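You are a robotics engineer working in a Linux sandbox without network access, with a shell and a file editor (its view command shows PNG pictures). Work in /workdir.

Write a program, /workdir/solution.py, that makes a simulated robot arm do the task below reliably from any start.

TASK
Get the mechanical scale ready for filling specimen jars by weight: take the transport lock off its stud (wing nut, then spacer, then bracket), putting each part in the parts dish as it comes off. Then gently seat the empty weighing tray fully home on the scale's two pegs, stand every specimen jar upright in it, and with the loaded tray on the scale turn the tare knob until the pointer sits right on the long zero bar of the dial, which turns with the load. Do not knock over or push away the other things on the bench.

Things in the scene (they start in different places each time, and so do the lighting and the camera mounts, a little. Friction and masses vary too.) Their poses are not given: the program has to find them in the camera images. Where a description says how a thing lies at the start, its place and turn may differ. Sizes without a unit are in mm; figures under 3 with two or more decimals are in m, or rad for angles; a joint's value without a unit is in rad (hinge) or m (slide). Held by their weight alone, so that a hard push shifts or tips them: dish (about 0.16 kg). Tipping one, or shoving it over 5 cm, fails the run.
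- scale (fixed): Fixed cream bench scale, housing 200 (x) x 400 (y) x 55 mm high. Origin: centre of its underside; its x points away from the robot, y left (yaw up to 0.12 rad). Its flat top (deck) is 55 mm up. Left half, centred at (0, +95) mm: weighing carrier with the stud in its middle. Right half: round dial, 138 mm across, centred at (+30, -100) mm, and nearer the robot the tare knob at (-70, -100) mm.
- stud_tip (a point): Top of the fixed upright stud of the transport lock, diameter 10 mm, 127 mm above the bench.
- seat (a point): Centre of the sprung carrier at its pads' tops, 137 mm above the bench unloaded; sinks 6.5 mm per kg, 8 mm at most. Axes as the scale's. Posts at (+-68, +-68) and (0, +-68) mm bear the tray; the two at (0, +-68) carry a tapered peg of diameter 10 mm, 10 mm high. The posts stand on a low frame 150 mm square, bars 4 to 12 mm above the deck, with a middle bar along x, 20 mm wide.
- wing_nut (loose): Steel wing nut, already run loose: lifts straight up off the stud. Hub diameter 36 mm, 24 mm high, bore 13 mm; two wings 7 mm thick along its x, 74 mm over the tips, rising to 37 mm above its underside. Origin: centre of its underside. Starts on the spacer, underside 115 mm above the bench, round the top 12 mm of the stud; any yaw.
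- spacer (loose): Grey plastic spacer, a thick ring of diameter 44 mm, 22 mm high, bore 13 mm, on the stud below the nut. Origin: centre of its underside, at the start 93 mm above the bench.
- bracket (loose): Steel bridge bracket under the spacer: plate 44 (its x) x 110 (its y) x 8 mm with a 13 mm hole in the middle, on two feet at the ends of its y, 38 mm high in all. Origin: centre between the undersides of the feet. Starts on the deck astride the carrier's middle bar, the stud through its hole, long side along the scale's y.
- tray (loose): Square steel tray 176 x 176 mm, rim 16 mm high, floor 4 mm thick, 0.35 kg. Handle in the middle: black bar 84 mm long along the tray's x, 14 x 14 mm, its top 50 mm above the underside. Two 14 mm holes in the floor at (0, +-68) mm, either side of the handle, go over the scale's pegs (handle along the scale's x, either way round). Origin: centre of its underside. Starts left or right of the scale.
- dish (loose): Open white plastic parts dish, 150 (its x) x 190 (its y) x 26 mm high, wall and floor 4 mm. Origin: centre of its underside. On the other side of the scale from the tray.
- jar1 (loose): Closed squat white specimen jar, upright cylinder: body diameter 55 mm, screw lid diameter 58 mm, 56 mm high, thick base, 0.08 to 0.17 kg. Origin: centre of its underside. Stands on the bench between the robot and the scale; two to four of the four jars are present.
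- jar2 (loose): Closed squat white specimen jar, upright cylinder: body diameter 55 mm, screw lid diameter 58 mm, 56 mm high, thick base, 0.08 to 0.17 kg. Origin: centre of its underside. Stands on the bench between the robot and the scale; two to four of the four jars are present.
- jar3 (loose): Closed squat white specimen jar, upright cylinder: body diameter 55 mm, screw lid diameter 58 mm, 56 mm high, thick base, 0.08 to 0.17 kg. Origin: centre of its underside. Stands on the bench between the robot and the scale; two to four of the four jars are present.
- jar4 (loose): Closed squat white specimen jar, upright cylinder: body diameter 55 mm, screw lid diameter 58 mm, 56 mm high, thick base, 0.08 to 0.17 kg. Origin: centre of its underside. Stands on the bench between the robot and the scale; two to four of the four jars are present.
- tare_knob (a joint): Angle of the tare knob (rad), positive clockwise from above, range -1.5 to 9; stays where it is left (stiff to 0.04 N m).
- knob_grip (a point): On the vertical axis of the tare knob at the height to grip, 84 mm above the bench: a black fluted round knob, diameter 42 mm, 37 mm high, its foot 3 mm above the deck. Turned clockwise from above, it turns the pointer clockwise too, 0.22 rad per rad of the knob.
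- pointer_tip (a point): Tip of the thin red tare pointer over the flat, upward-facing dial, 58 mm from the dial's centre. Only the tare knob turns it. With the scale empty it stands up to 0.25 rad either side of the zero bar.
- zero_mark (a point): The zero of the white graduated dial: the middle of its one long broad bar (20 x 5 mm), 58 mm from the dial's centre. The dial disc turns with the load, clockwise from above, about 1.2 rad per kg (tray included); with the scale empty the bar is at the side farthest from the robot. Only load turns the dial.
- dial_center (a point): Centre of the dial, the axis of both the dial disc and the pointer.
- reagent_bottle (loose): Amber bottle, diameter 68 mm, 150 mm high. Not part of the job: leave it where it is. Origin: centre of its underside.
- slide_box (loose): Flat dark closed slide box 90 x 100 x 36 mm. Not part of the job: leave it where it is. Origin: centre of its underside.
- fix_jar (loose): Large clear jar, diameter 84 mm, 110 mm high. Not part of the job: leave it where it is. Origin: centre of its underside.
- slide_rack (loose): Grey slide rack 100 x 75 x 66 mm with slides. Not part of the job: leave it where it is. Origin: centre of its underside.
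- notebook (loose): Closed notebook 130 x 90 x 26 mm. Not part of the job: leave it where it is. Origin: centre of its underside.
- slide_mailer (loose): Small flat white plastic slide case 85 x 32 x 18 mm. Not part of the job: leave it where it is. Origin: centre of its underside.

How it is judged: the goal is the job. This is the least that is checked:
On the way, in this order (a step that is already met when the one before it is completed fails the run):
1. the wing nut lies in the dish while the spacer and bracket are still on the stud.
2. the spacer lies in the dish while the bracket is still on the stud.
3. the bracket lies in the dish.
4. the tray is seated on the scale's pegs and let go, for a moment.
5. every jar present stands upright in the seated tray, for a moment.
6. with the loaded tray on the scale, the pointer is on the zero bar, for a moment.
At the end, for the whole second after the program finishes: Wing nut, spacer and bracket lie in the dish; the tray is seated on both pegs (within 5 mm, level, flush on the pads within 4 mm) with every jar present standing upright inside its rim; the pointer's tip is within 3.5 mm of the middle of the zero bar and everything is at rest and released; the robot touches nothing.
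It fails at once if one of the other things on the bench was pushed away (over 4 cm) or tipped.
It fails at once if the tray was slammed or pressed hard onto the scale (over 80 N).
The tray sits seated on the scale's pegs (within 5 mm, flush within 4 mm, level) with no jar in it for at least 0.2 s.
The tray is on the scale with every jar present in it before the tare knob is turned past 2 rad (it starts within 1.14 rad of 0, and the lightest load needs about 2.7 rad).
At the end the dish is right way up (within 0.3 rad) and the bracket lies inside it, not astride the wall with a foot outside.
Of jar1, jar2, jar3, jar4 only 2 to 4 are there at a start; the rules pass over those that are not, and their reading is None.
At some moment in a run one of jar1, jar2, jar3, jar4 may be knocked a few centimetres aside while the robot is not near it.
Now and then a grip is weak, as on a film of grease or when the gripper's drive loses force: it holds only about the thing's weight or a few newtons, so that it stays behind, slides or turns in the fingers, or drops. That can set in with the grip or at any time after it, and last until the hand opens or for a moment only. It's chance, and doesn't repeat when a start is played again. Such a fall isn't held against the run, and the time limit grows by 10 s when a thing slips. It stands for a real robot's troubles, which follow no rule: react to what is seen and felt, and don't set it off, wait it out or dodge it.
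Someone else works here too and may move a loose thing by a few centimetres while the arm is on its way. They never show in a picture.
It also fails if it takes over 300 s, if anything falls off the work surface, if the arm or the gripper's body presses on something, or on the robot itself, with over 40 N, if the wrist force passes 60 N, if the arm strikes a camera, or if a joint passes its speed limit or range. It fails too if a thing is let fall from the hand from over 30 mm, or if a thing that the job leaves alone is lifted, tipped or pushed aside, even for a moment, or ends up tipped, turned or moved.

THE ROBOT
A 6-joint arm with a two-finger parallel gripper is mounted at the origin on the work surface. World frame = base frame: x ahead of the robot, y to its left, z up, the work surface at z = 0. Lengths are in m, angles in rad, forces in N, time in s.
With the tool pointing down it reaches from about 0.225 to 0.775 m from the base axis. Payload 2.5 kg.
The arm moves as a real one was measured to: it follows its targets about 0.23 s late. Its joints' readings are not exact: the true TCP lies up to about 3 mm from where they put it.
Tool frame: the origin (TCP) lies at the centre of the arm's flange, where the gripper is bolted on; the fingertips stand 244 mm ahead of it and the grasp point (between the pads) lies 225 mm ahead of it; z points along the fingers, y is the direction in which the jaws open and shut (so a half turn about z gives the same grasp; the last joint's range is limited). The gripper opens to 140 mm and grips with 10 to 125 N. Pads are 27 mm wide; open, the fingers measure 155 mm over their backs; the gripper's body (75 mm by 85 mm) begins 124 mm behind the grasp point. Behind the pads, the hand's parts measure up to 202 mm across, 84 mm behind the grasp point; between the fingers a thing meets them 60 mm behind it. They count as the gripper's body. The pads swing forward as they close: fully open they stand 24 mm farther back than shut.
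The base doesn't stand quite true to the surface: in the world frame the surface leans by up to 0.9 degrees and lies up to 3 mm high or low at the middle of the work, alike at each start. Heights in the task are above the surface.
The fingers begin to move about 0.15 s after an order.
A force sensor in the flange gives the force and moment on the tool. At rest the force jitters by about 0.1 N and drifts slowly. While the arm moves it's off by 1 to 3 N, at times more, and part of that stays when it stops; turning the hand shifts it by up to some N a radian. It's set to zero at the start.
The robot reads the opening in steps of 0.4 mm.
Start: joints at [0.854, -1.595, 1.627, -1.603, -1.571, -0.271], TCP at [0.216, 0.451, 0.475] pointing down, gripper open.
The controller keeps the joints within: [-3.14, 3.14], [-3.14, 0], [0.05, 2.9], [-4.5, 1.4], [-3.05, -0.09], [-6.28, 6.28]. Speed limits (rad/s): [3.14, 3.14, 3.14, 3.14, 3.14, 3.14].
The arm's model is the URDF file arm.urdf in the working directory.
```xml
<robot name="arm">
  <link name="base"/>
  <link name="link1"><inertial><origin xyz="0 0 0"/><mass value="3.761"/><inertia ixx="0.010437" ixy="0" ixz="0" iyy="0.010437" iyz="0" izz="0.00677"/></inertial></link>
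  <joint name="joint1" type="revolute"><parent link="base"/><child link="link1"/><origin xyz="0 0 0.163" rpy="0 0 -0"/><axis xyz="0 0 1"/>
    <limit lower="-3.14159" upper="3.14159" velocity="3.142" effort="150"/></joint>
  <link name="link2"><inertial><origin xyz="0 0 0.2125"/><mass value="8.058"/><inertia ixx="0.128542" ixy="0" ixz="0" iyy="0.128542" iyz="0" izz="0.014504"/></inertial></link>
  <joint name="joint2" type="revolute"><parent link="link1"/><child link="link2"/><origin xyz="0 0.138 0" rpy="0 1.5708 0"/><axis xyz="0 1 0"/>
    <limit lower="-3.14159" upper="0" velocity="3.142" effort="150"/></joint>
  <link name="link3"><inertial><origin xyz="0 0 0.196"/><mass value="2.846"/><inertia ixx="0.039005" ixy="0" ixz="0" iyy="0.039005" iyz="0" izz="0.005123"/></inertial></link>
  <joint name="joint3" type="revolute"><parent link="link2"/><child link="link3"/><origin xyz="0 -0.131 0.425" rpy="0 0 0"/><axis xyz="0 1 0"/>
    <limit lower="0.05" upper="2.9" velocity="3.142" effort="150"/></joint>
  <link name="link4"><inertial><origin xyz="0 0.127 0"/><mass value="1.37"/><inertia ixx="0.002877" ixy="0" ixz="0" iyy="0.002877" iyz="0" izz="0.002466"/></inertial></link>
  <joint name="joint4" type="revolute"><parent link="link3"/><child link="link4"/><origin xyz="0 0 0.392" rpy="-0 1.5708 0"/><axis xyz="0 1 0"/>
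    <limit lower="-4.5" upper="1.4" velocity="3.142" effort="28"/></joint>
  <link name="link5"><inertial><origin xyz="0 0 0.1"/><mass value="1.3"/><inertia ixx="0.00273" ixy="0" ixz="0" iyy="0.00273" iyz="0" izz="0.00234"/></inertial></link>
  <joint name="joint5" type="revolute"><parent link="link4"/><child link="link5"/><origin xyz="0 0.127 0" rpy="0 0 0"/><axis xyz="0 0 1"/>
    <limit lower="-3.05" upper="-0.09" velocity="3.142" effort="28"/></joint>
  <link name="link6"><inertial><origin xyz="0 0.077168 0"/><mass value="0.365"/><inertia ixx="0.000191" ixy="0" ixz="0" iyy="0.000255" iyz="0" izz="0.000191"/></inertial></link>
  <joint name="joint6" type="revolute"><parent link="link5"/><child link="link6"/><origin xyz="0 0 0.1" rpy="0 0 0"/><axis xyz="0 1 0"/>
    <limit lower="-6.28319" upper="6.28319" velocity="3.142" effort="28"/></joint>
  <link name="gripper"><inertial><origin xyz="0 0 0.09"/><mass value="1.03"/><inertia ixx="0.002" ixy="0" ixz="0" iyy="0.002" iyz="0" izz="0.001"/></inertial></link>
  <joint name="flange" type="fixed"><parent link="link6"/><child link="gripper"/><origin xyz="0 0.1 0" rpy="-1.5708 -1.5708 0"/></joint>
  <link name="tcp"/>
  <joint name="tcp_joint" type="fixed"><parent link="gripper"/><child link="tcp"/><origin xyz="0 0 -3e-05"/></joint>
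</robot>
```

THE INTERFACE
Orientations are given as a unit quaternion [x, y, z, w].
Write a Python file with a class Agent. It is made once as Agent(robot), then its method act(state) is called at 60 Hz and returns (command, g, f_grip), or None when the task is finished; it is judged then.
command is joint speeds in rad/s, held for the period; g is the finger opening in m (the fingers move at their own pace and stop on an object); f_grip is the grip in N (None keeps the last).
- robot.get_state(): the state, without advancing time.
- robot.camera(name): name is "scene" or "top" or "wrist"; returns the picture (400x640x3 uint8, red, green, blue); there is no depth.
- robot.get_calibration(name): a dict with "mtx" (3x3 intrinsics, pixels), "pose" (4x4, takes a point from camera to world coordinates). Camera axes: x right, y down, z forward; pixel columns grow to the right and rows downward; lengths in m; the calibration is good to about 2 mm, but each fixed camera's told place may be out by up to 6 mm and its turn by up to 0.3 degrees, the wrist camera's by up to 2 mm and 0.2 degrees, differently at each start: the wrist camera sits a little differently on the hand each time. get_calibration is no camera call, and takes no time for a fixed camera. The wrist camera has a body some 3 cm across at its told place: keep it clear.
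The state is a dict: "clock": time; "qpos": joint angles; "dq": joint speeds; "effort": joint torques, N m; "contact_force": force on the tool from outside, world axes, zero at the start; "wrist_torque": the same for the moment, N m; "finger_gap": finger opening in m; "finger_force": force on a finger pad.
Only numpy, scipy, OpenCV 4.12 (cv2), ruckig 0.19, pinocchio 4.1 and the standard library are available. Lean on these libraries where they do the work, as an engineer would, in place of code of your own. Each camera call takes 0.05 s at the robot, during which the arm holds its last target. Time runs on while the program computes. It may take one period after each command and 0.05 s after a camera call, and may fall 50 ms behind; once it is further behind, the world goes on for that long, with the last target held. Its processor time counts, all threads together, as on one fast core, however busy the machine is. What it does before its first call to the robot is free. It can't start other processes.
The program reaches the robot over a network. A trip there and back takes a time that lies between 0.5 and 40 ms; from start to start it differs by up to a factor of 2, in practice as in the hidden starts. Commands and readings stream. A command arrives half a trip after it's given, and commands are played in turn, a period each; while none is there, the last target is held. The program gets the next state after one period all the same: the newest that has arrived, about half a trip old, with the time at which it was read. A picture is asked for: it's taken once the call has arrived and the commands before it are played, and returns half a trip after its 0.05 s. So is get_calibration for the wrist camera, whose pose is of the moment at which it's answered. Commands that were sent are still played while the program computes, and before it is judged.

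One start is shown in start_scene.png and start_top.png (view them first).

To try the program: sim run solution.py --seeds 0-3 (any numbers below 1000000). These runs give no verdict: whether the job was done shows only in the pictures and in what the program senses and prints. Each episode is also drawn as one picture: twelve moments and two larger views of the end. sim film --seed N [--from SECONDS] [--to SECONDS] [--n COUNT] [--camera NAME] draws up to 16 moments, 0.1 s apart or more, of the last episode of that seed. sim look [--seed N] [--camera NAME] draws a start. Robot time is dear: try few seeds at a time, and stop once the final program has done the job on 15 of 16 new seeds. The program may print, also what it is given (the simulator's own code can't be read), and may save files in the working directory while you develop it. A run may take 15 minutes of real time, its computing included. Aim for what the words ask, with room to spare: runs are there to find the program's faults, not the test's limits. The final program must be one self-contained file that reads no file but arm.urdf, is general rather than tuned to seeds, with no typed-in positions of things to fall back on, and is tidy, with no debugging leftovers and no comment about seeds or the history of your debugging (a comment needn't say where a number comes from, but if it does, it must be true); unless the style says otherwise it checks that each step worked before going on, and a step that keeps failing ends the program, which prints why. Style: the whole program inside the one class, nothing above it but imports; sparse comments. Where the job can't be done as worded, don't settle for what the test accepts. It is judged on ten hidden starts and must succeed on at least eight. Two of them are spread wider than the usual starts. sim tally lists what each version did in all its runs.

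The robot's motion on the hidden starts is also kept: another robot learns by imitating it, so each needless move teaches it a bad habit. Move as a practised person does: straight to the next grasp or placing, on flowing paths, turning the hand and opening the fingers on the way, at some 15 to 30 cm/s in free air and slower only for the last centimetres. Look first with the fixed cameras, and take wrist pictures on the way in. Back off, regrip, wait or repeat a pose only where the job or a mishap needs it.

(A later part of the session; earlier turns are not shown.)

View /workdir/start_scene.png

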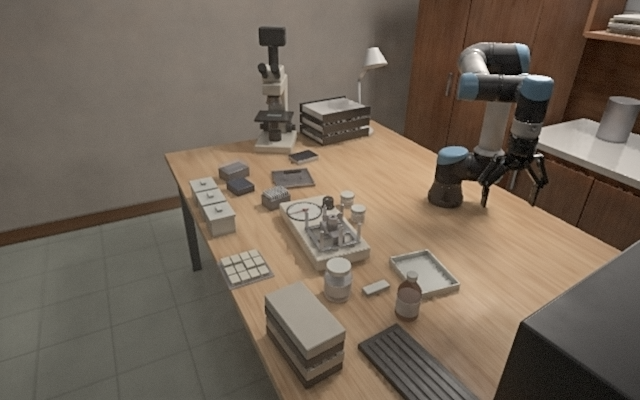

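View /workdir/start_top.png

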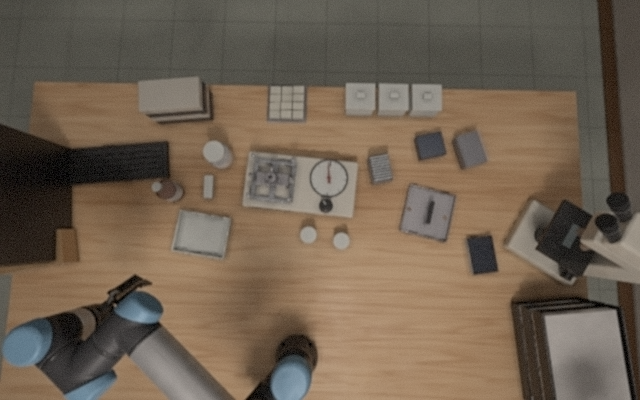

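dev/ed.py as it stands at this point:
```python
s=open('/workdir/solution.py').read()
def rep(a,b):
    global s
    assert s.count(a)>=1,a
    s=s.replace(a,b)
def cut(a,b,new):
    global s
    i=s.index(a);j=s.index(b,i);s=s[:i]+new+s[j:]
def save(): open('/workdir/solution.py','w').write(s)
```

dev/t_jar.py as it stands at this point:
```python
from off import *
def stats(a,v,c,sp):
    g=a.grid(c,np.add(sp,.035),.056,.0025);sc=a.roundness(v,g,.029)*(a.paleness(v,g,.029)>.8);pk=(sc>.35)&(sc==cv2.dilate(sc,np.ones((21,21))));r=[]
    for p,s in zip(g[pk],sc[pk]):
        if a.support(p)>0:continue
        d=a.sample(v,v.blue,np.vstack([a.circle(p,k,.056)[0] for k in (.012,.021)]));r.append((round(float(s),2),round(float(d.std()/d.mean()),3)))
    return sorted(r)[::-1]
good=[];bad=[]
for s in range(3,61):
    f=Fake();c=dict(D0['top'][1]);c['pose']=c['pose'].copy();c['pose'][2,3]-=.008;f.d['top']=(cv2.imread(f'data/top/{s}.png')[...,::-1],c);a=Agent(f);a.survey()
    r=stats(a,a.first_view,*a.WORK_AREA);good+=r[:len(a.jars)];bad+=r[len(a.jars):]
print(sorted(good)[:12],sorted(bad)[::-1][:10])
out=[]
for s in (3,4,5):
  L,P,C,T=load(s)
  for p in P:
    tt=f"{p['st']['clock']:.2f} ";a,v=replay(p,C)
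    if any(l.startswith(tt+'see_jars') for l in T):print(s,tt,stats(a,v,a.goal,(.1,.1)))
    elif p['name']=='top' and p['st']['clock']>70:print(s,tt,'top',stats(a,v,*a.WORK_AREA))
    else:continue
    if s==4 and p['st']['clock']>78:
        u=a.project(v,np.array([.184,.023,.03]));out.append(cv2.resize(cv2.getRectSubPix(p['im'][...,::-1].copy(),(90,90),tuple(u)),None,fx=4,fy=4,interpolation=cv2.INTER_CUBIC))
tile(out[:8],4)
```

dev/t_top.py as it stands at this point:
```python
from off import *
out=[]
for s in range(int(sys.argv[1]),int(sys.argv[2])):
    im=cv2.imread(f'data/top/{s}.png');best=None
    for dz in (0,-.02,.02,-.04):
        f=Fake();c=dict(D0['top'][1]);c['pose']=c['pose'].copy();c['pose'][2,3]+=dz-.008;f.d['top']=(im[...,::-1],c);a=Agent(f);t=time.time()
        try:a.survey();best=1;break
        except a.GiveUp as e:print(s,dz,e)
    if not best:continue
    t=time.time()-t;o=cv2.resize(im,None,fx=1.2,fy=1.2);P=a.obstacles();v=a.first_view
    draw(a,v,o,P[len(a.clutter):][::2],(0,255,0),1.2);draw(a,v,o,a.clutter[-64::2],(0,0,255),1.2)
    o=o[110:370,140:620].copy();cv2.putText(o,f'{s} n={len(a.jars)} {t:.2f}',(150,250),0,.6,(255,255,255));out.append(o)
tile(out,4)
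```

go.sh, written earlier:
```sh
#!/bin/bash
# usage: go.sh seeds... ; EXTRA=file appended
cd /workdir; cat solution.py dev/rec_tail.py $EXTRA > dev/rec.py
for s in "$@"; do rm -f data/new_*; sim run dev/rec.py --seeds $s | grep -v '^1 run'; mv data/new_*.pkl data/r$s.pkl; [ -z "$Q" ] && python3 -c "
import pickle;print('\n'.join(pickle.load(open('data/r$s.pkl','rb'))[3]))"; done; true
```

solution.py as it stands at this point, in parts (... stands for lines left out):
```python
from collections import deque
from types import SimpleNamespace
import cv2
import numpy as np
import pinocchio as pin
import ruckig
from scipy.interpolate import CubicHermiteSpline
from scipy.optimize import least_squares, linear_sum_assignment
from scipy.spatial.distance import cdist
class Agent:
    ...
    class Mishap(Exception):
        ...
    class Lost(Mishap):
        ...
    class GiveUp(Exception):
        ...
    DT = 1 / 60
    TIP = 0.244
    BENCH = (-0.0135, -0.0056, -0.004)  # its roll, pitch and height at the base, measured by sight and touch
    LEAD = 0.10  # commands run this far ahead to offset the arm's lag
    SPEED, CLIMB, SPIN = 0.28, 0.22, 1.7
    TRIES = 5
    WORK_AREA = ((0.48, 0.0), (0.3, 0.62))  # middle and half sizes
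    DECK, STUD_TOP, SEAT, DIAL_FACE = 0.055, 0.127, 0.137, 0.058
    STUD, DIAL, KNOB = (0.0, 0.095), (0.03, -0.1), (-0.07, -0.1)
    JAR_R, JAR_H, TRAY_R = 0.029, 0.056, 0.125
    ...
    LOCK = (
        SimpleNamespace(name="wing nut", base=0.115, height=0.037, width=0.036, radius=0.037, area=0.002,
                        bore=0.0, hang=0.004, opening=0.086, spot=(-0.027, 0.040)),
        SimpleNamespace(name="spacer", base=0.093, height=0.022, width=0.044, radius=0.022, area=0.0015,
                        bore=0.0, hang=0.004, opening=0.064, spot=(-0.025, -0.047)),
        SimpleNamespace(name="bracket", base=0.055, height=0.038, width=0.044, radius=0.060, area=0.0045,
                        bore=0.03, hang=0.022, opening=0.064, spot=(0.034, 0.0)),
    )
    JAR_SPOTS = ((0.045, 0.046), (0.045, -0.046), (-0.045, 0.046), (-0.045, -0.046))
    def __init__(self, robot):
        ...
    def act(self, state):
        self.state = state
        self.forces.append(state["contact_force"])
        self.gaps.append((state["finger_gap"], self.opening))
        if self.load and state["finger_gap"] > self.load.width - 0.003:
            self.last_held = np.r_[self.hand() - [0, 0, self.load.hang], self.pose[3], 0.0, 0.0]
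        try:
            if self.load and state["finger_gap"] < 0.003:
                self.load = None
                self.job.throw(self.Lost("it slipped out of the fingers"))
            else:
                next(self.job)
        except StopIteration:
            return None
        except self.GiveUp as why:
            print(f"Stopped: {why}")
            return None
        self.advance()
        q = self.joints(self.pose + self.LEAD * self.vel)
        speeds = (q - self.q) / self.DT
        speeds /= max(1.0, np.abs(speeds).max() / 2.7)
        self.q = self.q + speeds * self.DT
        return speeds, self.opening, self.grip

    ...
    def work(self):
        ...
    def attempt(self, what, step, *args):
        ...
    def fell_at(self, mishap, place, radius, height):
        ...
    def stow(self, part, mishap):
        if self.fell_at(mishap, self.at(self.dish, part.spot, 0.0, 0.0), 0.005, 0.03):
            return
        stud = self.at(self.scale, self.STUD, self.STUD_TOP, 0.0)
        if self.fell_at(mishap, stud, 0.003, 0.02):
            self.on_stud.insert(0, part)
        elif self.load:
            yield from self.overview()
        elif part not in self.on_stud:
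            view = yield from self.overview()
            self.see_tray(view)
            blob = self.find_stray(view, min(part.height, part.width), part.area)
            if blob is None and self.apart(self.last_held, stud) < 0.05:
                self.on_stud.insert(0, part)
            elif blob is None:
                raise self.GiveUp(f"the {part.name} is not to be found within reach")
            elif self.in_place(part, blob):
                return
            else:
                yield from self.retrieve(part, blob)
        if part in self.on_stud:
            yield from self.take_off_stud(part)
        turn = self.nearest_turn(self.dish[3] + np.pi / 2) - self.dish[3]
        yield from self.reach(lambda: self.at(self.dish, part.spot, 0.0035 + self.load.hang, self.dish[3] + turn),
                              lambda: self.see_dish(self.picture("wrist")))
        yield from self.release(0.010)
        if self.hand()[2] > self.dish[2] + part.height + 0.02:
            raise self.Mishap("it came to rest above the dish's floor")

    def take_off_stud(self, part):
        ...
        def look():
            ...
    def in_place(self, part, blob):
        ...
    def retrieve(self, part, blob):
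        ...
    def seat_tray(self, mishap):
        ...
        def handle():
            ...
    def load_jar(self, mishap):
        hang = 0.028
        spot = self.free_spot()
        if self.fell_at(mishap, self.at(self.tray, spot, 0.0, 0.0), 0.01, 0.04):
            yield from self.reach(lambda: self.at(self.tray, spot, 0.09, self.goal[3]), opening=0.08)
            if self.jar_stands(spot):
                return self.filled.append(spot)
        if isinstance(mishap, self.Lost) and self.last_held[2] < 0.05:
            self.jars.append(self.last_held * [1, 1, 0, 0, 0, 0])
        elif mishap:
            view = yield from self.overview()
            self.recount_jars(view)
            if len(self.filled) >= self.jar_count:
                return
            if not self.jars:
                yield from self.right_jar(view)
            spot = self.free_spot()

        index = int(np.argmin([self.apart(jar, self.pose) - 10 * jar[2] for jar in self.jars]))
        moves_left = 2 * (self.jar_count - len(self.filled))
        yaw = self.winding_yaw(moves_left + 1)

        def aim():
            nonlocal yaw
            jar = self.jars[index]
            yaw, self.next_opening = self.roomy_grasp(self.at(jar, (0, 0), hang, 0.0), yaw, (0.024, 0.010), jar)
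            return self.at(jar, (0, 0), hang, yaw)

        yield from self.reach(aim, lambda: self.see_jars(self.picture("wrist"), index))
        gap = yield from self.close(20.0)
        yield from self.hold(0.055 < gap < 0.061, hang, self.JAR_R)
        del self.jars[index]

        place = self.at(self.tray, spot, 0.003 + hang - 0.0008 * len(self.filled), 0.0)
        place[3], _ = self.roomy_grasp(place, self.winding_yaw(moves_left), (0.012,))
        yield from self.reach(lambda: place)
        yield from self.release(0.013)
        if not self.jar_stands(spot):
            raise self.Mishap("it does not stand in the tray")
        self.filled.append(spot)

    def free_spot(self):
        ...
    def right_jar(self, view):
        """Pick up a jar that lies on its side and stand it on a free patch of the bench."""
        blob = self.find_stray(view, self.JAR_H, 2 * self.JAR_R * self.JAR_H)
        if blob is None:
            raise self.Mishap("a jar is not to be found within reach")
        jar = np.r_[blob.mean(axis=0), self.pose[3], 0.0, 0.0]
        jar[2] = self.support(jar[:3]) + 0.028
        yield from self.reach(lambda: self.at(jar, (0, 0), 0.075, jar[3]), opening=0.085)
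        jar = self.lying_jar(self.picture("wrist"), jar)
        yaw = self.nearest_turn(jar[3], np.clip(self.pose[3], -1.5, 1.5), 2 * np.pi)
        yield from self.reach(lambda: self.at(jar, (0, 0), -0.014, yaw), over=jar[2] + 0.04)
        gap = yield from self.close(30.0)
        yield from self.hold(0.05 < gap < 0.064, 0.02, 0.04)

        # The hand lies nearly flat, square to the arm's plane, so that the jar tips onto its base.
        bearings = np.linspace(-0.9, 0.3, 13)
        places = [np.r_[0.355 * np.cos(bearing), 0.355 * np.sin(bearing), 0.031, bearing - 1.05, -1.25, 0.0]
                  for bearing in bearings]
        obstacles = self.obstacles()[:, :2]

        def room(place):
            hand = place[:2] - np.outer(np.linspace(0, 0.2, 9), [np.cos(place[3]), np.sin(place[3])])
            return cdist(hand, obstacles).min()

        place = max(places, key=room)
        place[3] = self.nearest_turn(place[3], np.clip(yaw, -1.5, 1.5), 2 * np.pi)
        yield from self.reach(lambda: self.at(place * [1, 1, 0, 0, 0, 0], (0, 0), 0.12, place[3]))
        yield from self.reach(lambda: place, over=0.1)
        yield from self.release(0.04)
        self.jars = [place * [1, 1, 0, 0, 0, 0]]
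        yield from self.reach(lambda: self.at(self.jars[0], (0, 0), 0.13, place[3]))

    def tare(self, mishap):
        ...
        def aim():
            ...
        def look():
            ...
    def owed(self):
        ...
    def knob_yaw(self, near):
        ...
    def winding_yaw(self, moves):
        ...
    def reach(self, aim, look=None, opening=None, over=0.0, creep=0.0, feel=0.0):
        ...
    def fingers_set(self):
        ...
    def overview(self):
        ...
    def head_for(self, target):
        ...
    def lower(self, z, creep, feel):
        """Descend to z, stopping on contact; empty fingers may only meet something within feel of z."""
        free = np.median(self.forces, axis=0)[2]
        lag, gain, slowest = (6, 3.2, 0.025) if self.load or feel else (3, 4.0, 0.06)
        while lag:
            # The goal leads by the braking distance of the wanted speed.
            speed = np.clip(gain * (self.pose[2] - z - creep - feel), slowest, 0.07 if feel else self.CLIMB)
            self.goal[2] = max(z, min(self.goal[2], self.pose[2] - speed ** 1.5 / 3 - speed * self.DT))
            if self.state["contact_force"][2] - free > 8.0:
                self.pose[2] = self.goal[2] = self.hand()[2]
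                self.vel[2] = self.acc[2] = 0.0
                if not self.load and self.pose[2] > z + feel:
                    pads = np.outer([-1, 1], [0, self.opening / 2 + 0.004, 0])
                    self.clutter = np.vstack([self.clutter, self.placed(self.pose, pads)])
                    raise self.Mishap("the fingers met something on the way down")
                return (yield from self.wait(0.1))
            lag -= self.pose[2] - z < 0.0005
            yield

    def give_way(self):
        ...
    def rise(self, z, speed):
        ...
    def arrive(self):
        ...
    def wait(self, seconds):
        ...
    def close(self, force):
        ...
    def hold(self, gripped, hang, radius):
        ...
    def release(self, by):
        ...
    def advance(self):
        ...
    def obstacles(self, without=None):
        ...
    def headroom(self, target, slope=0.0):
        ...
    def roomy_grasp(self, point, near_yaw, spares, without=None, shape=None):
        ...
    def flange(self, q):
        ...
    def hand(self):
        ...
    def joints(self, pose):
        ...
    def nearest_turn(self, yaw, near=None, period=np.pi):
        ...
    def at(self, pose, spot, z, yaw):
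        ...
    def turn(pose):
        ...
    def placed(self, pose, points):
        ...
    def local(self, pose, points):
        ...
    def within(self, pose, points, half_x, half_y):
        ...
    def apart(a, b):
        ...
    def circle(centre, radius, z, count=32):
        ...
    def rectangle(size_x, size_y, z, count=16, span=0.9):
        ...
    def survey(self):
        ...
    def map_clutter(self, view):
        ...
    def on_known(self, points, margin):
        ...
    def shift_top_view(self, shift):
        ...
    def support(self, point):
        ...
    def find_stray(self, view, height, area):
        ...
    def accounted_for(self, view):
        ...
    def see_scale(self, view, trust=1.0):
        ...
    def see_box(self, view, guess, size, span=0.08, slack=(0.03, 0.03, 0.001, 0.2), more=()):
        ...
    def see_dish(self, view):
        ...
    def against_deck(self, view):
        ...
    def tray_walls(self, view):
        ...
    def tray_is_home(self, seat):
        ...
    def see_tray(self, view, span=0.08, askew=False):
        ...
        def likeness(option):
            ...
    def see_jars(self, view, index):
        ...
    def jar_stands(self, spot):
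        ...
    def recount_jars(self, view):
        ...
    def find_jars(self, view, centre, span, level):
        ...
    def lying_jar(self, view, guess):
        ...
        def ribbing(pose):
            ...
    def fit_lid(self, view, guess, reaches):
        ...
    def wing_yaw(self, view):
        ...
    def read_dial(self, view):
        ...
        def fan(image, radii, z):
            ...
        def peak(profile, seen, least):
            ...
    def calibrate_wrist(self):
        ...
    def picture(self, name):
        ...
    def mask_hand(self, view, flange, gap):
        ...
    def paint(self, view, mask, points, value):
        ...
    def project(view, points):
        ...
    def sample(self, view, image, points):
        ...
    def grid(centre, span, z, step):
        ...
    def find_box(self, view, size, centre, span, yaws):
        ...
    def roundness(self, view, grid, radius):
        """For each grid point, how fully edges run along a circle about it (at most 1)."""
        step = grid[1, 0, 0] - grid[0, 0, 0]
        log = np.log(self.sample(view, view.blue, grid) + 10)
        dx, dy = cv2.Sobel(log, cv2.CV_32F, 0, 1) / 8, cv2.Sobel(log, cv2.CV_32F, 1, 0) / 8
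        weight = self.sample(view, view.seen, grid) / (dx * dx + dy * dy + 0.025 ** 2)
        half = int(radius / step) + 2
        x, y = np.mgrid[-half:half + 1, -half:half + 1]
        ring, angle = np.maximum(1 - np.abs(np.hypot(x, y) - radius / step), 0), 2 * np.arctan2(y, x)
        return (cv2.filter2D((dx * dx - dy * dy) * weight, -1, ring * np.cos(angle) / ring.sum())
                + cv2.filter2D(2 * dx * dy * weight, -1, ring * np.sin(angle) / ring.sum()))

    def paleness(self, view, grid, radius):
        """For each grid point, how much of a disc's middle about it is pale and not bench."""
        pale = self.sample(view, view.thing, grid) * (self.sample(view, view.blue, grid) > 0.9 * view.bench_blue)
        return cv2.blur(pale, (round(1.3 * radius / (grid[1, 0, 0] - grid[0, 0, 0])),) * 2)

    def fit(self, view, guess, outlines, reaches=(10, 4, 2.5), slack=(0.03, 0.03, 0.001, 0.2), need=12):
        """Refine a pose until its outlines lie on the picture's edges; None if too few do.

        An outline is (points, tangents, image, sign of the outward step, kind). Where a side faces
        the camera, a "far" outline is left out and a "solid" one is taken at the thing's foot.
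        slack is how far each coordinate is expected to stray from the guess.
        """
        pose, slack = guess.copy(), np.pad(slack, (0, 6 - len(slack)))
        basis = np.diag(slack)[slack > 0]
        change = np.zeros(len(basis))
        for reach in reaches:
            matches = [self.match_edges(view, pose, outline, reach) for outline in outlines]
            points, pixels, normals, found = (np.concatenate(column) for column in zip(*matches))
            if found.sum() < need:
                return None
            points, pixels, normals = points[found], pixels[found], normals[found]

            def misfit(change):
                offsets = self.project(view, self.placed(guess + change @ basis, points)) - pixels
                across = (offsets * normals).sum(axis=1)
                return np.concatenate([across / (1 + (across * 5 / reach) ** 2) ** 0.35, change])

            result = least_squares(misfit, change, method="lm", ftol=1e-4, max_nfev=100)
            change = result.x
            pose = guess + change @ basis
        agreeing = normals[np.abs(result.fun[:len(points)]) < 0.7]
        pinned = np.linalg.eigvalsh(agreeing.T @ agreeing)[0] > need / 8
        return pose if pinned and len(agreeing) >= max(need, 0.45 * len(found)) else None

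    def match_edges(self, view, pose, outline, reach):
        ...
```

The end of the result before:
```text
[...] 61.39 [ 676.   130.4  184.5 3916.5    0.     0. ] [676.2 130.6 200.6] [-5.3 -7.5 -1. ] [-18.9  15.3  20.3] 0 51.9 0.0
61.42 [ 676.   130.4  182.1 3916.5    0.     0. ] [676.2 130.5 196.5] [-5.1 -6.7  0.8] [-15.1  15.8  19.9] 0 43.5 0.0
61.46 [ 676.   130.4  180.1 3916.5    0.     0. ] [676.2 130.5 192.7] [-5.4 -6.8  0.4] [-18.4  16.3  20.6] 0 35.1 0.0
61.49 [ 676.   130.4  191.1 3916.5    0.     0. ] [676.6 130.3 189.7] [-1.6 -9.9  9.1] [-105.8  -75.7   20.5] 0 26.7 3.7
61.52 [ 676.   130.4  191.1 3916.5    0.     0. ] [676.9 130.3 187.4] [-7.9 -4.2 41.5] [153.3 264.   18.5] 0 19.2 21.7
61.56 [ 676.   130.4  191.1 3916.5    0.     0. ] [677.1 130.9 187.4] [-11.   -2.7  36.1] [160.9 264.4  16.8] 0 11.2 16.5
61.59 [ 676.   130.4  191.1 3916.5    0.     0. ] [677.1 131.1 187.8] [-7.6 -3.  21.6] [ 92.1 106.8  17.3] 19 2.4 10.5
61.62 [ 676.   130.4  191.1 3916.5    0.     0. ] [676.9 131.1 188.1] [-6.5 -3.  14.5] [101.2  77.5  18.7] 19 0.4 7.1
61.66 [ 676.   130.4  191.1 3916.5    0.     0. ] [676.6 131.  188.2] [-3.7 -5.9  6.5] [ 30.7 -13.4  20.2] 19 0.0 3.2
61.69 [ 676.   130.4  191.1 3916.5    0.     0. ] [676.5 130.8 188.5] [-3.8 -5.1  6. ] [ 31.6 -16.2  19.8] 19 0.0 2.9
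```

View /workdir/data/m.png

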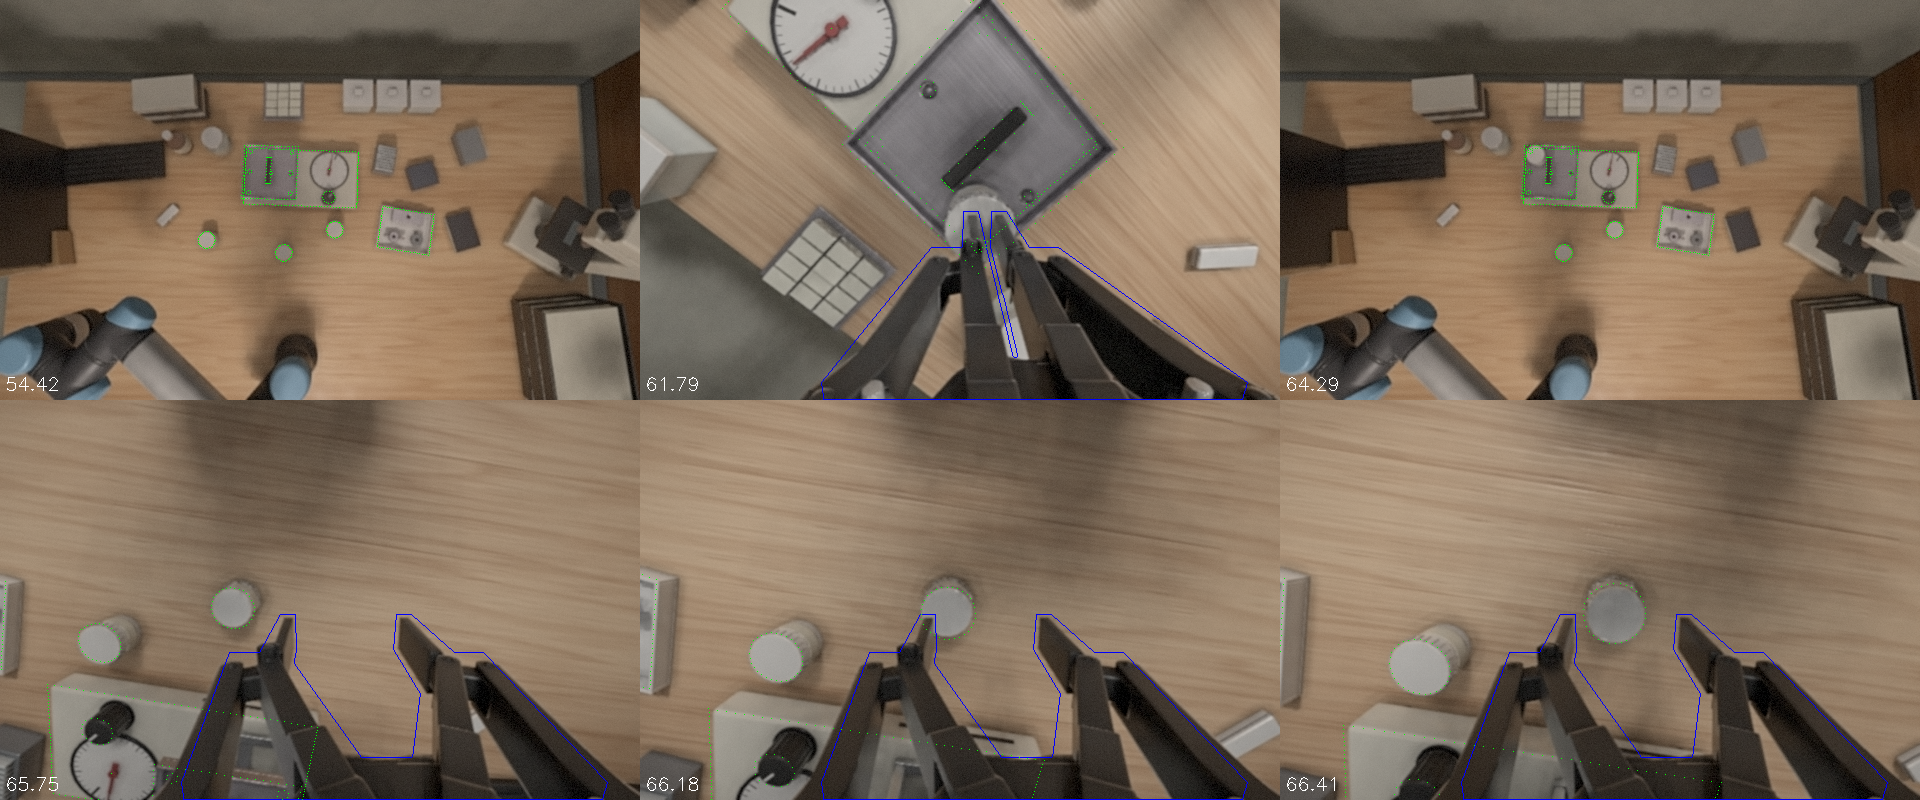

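```bash
cd /workdir/dev; python3 - <<'E'
from ed import *
cut('        if self.load and state["finger_gap"] >',"        except StopIteration",'''        slipped = self.load and state["finger_gap"] < self.load.width - 0.002 and state["finger_force"] < 1.0
        if self.load and not slipped and state["finger_gap"] > 0.003:
            self.last_held = np.r_[self.hand() - [0, 0, self.load.hang], self.pose[3], 0.0, 0.0]
        try:
            if self.load and state["finger_gap"] < 0.003:
                self.load = None
                self.job.throw(self.Lost("it slipped out of the fingers"))
            elif slipped:
                # The fingers are closing on air: do not come down on what has fallen.
                self.goal[2] = max(self.goal[2], self.hand()[2])
            else:
                next(self.job)
''')
rep("self.pose[2] = self.goal[2] = self.hand()[2]\n","self.pose[2] = self.goal[2] = self.hand()[2] - 0.04 * self.vel[2]\n")
rep('''        yield from self.release(0.010)
        if self.hand()[2] > self.dish[2] + part.height + 0.02:
            raise self.Mishap("it came to rest above the dish's floor")''','''        turned = abs(self.state["finger_gap"] - self.load.width) > 0.004
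        yield from self.release(0.010)
        if turned or self.hand()[2] > self.dish[2] + part.height + 0.008:
            raise self.Mishap("it was not set down squarely")''')
cut("        # The hand lies nearly","        bearings =",'''        place = yield from self.tip_over()
        self.jars = [place]
        yield from self.reach(lambda: self.at(place, (0, 0), 0.13, self.goal[3]))

    def tip_over(self):
        """Set the jar in hand down a quarter turn over, with the hand nearly flat and square to the arm."""
''')
rep("0.02, 0.04)\n\n","0.02, 0.04)\n")
rep("place[3] = self.nearest_turn(place[3], np.clip(yaw,","place[3] = self.nearest_turn(place[3], np.clip(self.pose[3],")
cut("        self.jars = [place * [1, 1, 0","    def tare(",'''        yield from self.rise(0.09, self.CLIMB)
        return place * [1, 1, 0, 0, 0, 0]

''')
rep('''0.055 < gap < 0.061, hang, self.JAR_R)
        del self.jars[index]
''','''0.052 < gap < 0.061, hang, self.JAR_R)
        del self.jars[index]
        if gap < 0.055:
            yield from self.tip_over()
            raise self.Mishap("it stood on its lid and now lies on its side")
''')
rep("TRIES = 5","TRIES = 6")
cut("        pale = self.sample(view, view.thing","    def fit(self",'''        pale = self.sample(view, view.thing, grid) * (self.sample(view, view.blue, grid) > 0.7 * view.bench_blue)
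        window = (round(1.3 * radius / (grid[1, 0, 0] - grid[0, 0, 0])),) * 2
        return cv2.blur(pale, window) / np.maximum(cv2.blur(self.sample(view, view.seen, grid), window), 0.7)

''')
rep('''        weight = self.sample(view, view.seen, grid) /''','''        seen = self.sample(view, view.seen, grid)
        weight = seen /''')
cut("        return (cv2.filter2D((dx","    def paleness",'''        aligned = (cv2.filter2D((dx * dx - dy * dy) * weight, -1, ring * np.cos(angle))
                   + cv2.filter2D(2 * dx * dy * weight, -1, ring * np.sin(angle)))
        return aligned / np.maximum(cv2.filter2D(seen, -1, ring), 0.8 * float(ring.sum()))

''')
save()
E
cd ..; python3 dev/t_jar.py | head -1; python3 dev/t_top.py 3 31; cd dev
echo "DROPS=[(.029,.005,0),(.029,.005,0)]" > d1.py; EXTRA="dev/inj.py dev/d1.py" ./go.sh 7 | grep -v 'see_scale\|see_dish\|rise\|read_dial'
```

View /workdir/data/m.png

```text
[(0.74, 0.054), (0.82, 0.012), (0.84, 0.011), (0.85, 0.01), (0.85, 0.018), (0.85, 0.058), (0.86, 0.013), (0.87, 0.018), (0.88, 0.014), (0.89, 0.014), (0.89, 0.016), (0.89, 0.021)] [(0.5, 0.086), (0.49, 0.166), (0.49, 0.091), (0.47, 0.344), (0.47, 0.083), (0.47, 0.045), (0.47, 0.039), (0.47, 0.012), (0.46, 0.066), (0.46, 0.043)]
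seed 7: ran (76.52 s, 0.55 s of it while the program computed)
  peaks (forces smoothed over 0.04 s; joint_speed as a share of its limit): {'wrist_N': 17.45, 'joint_speed': 0.54}; upsets: ['jar2 knocked at 33.3 s']
  printed:
    Mishap while loading a jar: it slipped out of the fingers
    Mishap while loading a jar: it slipped out of the fingers
    Done: lock in the dish, tray seated and loaded, pointer on zero.
seed 7 drawn, picture: /workdir/pics/film_13_7.png
0.00 see_tray True [536.3 415.1  -0.  894.8   0.    0. ] 20ms
0.00 calibrate_wrist [ 81.4 -19.6  20.5] 17ms
2.08 wing_yaw 2.722713633111154 12ms
3.31 wing_yaw 3.07177948351002 8ms
4.64   lower None at [637.4 119.6 122.4] yaw -0.07 gap 86.2 ff 0.0 dF [ 0.7  0.9 -0.1] max [2.5 1.2 1.5]
5.09   close 0.033516 at [637.5 119.7 118.9] yaw -0.07 gap 33.5 ff 20.6 dF [-0.1 -0.3  2.5] max [1.1 0.6 2.8]
8.97   lower None at [ 521.4 -391.1    8.9] yaw -1.51 gap 33.5 ff 20.4 dF [-0.9  0.2  0.5] max [2.  1.1 2. ]
12.50   lower None at [637.5 120.  100.3] yaw -1.63 gap 63.8 ff 0.0 dF [-0.3  0.3 -0.5] max [1.8 2.3 1.7]
12.82   close 0.041895 at [637.6 120.   96.7] yaw -1.63 gap 41.9 ff 20.5 dF [0.1 0.5 3.4] max [ 2.5  0.9 18. ]
16.96   lower None at [ 528.7 -478.     8.7] yaw -1.50 gap 41.9 ff 20.2 dF [-1.1 -0.2 -0.3] max [3.2 1.6 1.8]
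20.85   lower None at [637.6 120.8  80.1] yaw -1.63 gap 63.8 ff 0.0 dF [0.4 0.4 0.4] max [1.2 1.7 2.2]
21.17   close 0.043092 at [637.8 120.8  76.7] yaw -1.63 gap 43.1 ff 20.5 dF [-0.8 -0.3  3.3] max [ 3.4  1.  14.4]
25.42   lower None at [ 585.3 -427.5   26.7] yaw -1.50 gap 43.1 ff 20.1 dF [-0.1  0.5 -0.9] max [1.7 1.5 2.2]
28.77 see_tray True [541.  420.7  -0.3 910.3   0.    0. ] 20ms
29.23 see_tray True [540.5 420.   -0.4 903.    0.    0. ] 20ms
29.96   lower None at [540.5 420.   26.1] yaw -2.24 gap 49.9 ff 0.0 dF [-0.2 -0.  -0.5] max [1.2 1.9 2.1]
30.34   close 0.01197 at [540.7 420.1  22. ] yaw -2.24 gap 12.0 ff 51.5 dF [-0.4 -0.4  4.6] max [2.1 2.6 9.3]
33.49   lower None at [637.6 120.6 157.1] yaw -3.20 gap 12.0 ff 51.1 dF [ 2.  -0.8  2.8] max [2.9 1.2 2.8]
33.67 tray_is_home True [637.2 120.6 133.3 -53.5   0.    0. ] 14ms
34.62 see_jars True [407.4  10.    0. ] [424.7 -54.2   0.1] [ 434.2 -223.3    0. ] 12ms
35.73 see_jars True [405.2  10.4   0. ] [424.7 -54.2   0.1] [ 434.2 -223.3    0. ] 8ms
36.44   lower None at [405.3  10.3  31.9] yaw -3.93 gap 82.2 ff 0.0 dF [ 1.1  0.1 -0.6] max [1.3 1.1 2.4]
36.77   close 0.057057 at [405.4  10.3  28.4] yaw -3.93 gap 57.1 ff 19.4 dF [-1.8  0.6  7.7] max [ 4.2  1.5 13.3]
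37.71 DROP 0.029 [410.6  12.3 169.1]
40.94   lower None at [220.3 445.3 242.7] yaw -3.30 gap 0.0 ff 0.0 dF [0.1 0.8 0.1] max [0.6 1.6 1.2]
42.78 see_jars False [424.8 -53.3   0.1] [478.1  32.    0. ] [ 434.1 -222.9    0. ] 4ms
43.22 see_jars True [423.8 -54.1   0.1] [480.5  31.    0.1] [ 434.1 -222.9    0. ] 12ms
44.48   lower None at [480.5  31.   32. ] yaw -3.23 gap 82.2 ff 0.0 dF [-0.6  0.4 -0.4] max [1.5 1.4 2.8]
44.82   close 0.057057 at [480.7  30.9  28.5] yaw -3.23 gap 57.1 ff 19.8 dF [-2.   0.5  6.3] max [ 3.5  0.9 12.4]
45.95 DROP 0.029 [484.8  33.9 213. ]
49.25   lower None at [220.9 445.1 242.9] yaw -2.55 gap 0.0 ff 0.0 dF [-0.8  1.9 -0.6] max [1.5 1.9 0.7]
50.65 see_jars True [425.4 -51.4   0.1] [ 434.1 -223.1    0. ] [309.1 101.1  -0.1] 12ms
51.11 see_jars True [423.9 -52.2   0.1] [ 434.1 -223.1    0. ] [307.8 100.2  -0.2] 8ms
51.86   lower None at [307.9 100.2  32.2] yaw -2.55 gap 82.2 ff 0.0 dF [0.3 0.9 0. ] max [1.4 1.5 1.8]
52.19   close 0.057057 at [308.  100.2  28.2] yaw -2.55 gap 57.1 ff 19.3 dF [-2.6  0.   9. ] max [ 4.3  0.7 14.5]
55.38   lower None at [684.6 163.9 166.2] yaw -2.46 gap 56.7 ff 20.2 dF [-0.4 -0.7  1.1] max [1.5 1.4 1.8]
55.56 jar_stands True [684.3 163.5 136.8   0.    0.    0. ] 8ms
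56.98 see_jars True [422.1 -55.7   0.1] [ 434.1 -223.1    0. ] 8ms
57.78 see_jars True [422.  -54.3  -0.1] [ 434.1 -223.1    0. ] 7ms
58.50   lower None at [422.  -54.4  32.3] yaw -2.47 gap 82.2 ff 0.0 dF [1.1 0.3 0.5] max [2.2 1.5 1.6]
58.83   close 0.057057 at [422.1 -54.4  28.2] yaw -2.47 gap 57.1 ff 19.6 dF [-2.5  0.9  7.5] max [ 2.5  1.1 11.9]
61.83   lower None at [679.4  72.1 165.5] yaw -1.78 gap 56.7 ff 20.4 dF [-0.4 -0.7  2.3] max [2.1 1.9 2.3]
62.02 jar_stands True [678.8  72.4 136.    0.    0.    0. ] 7ms
63.60 see_jars True [ 436.3 -225.4    0. ] 4ms
64.17 see_jars True [ 433.7 -226.6   -0.3] 7ms
64.89   lower None at [ 433.7 -226.6   32.2] yaw -2.02 gap 82.2 ff 0.0 dF [ 0.5  0.8 -0.6] max [1.6 1.5 1.6]
65.22   close 0.057057 at [ 433.8 -226.7   28.1] yaw -2.02 gap 57.1 ff 19.8 dF [-0.6  1.3  7.8] max [ 1.8  2.6 13.7]
68.47   lower None at [594.8 169.1 164.5] yaw -1.83 gap 56.7 ff 20.4 dF [-1.7 -0.8  2.7] max [1.7 1.8 2.7]
68.66 jar_stands True [595.7 169.7 135.4   0.    0.    0. ] 6ms
71.14   lower None at [556.3 -70.8  75.8] yaw -2.54 gap 61.8 ff 0.0 dF [-0.3  0.6 -0.5] max [1.5 2.4 2.3]
71.46   close 0.040698 at [556.2 -70.7  71.6] yaw -2.54 gap 40.7 ff 17.5 dF [-3.5  1.7  6.3] max [ 5.   4.7 15.8]
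74.00   arrive None at [555.  -71.7  71.6] yaw -5.64 gap 40.7 ff 17.8 dF [-4.5  0.4  5.8] max [6.1 1.5 6.9]
75.07   arrive None at [555.8 -71.1 131.2] yaw -5.64 gap 60.6 ff 0.0 dF [ 12.    2.1 -12.3] max [13.   3.7 14. ]
```

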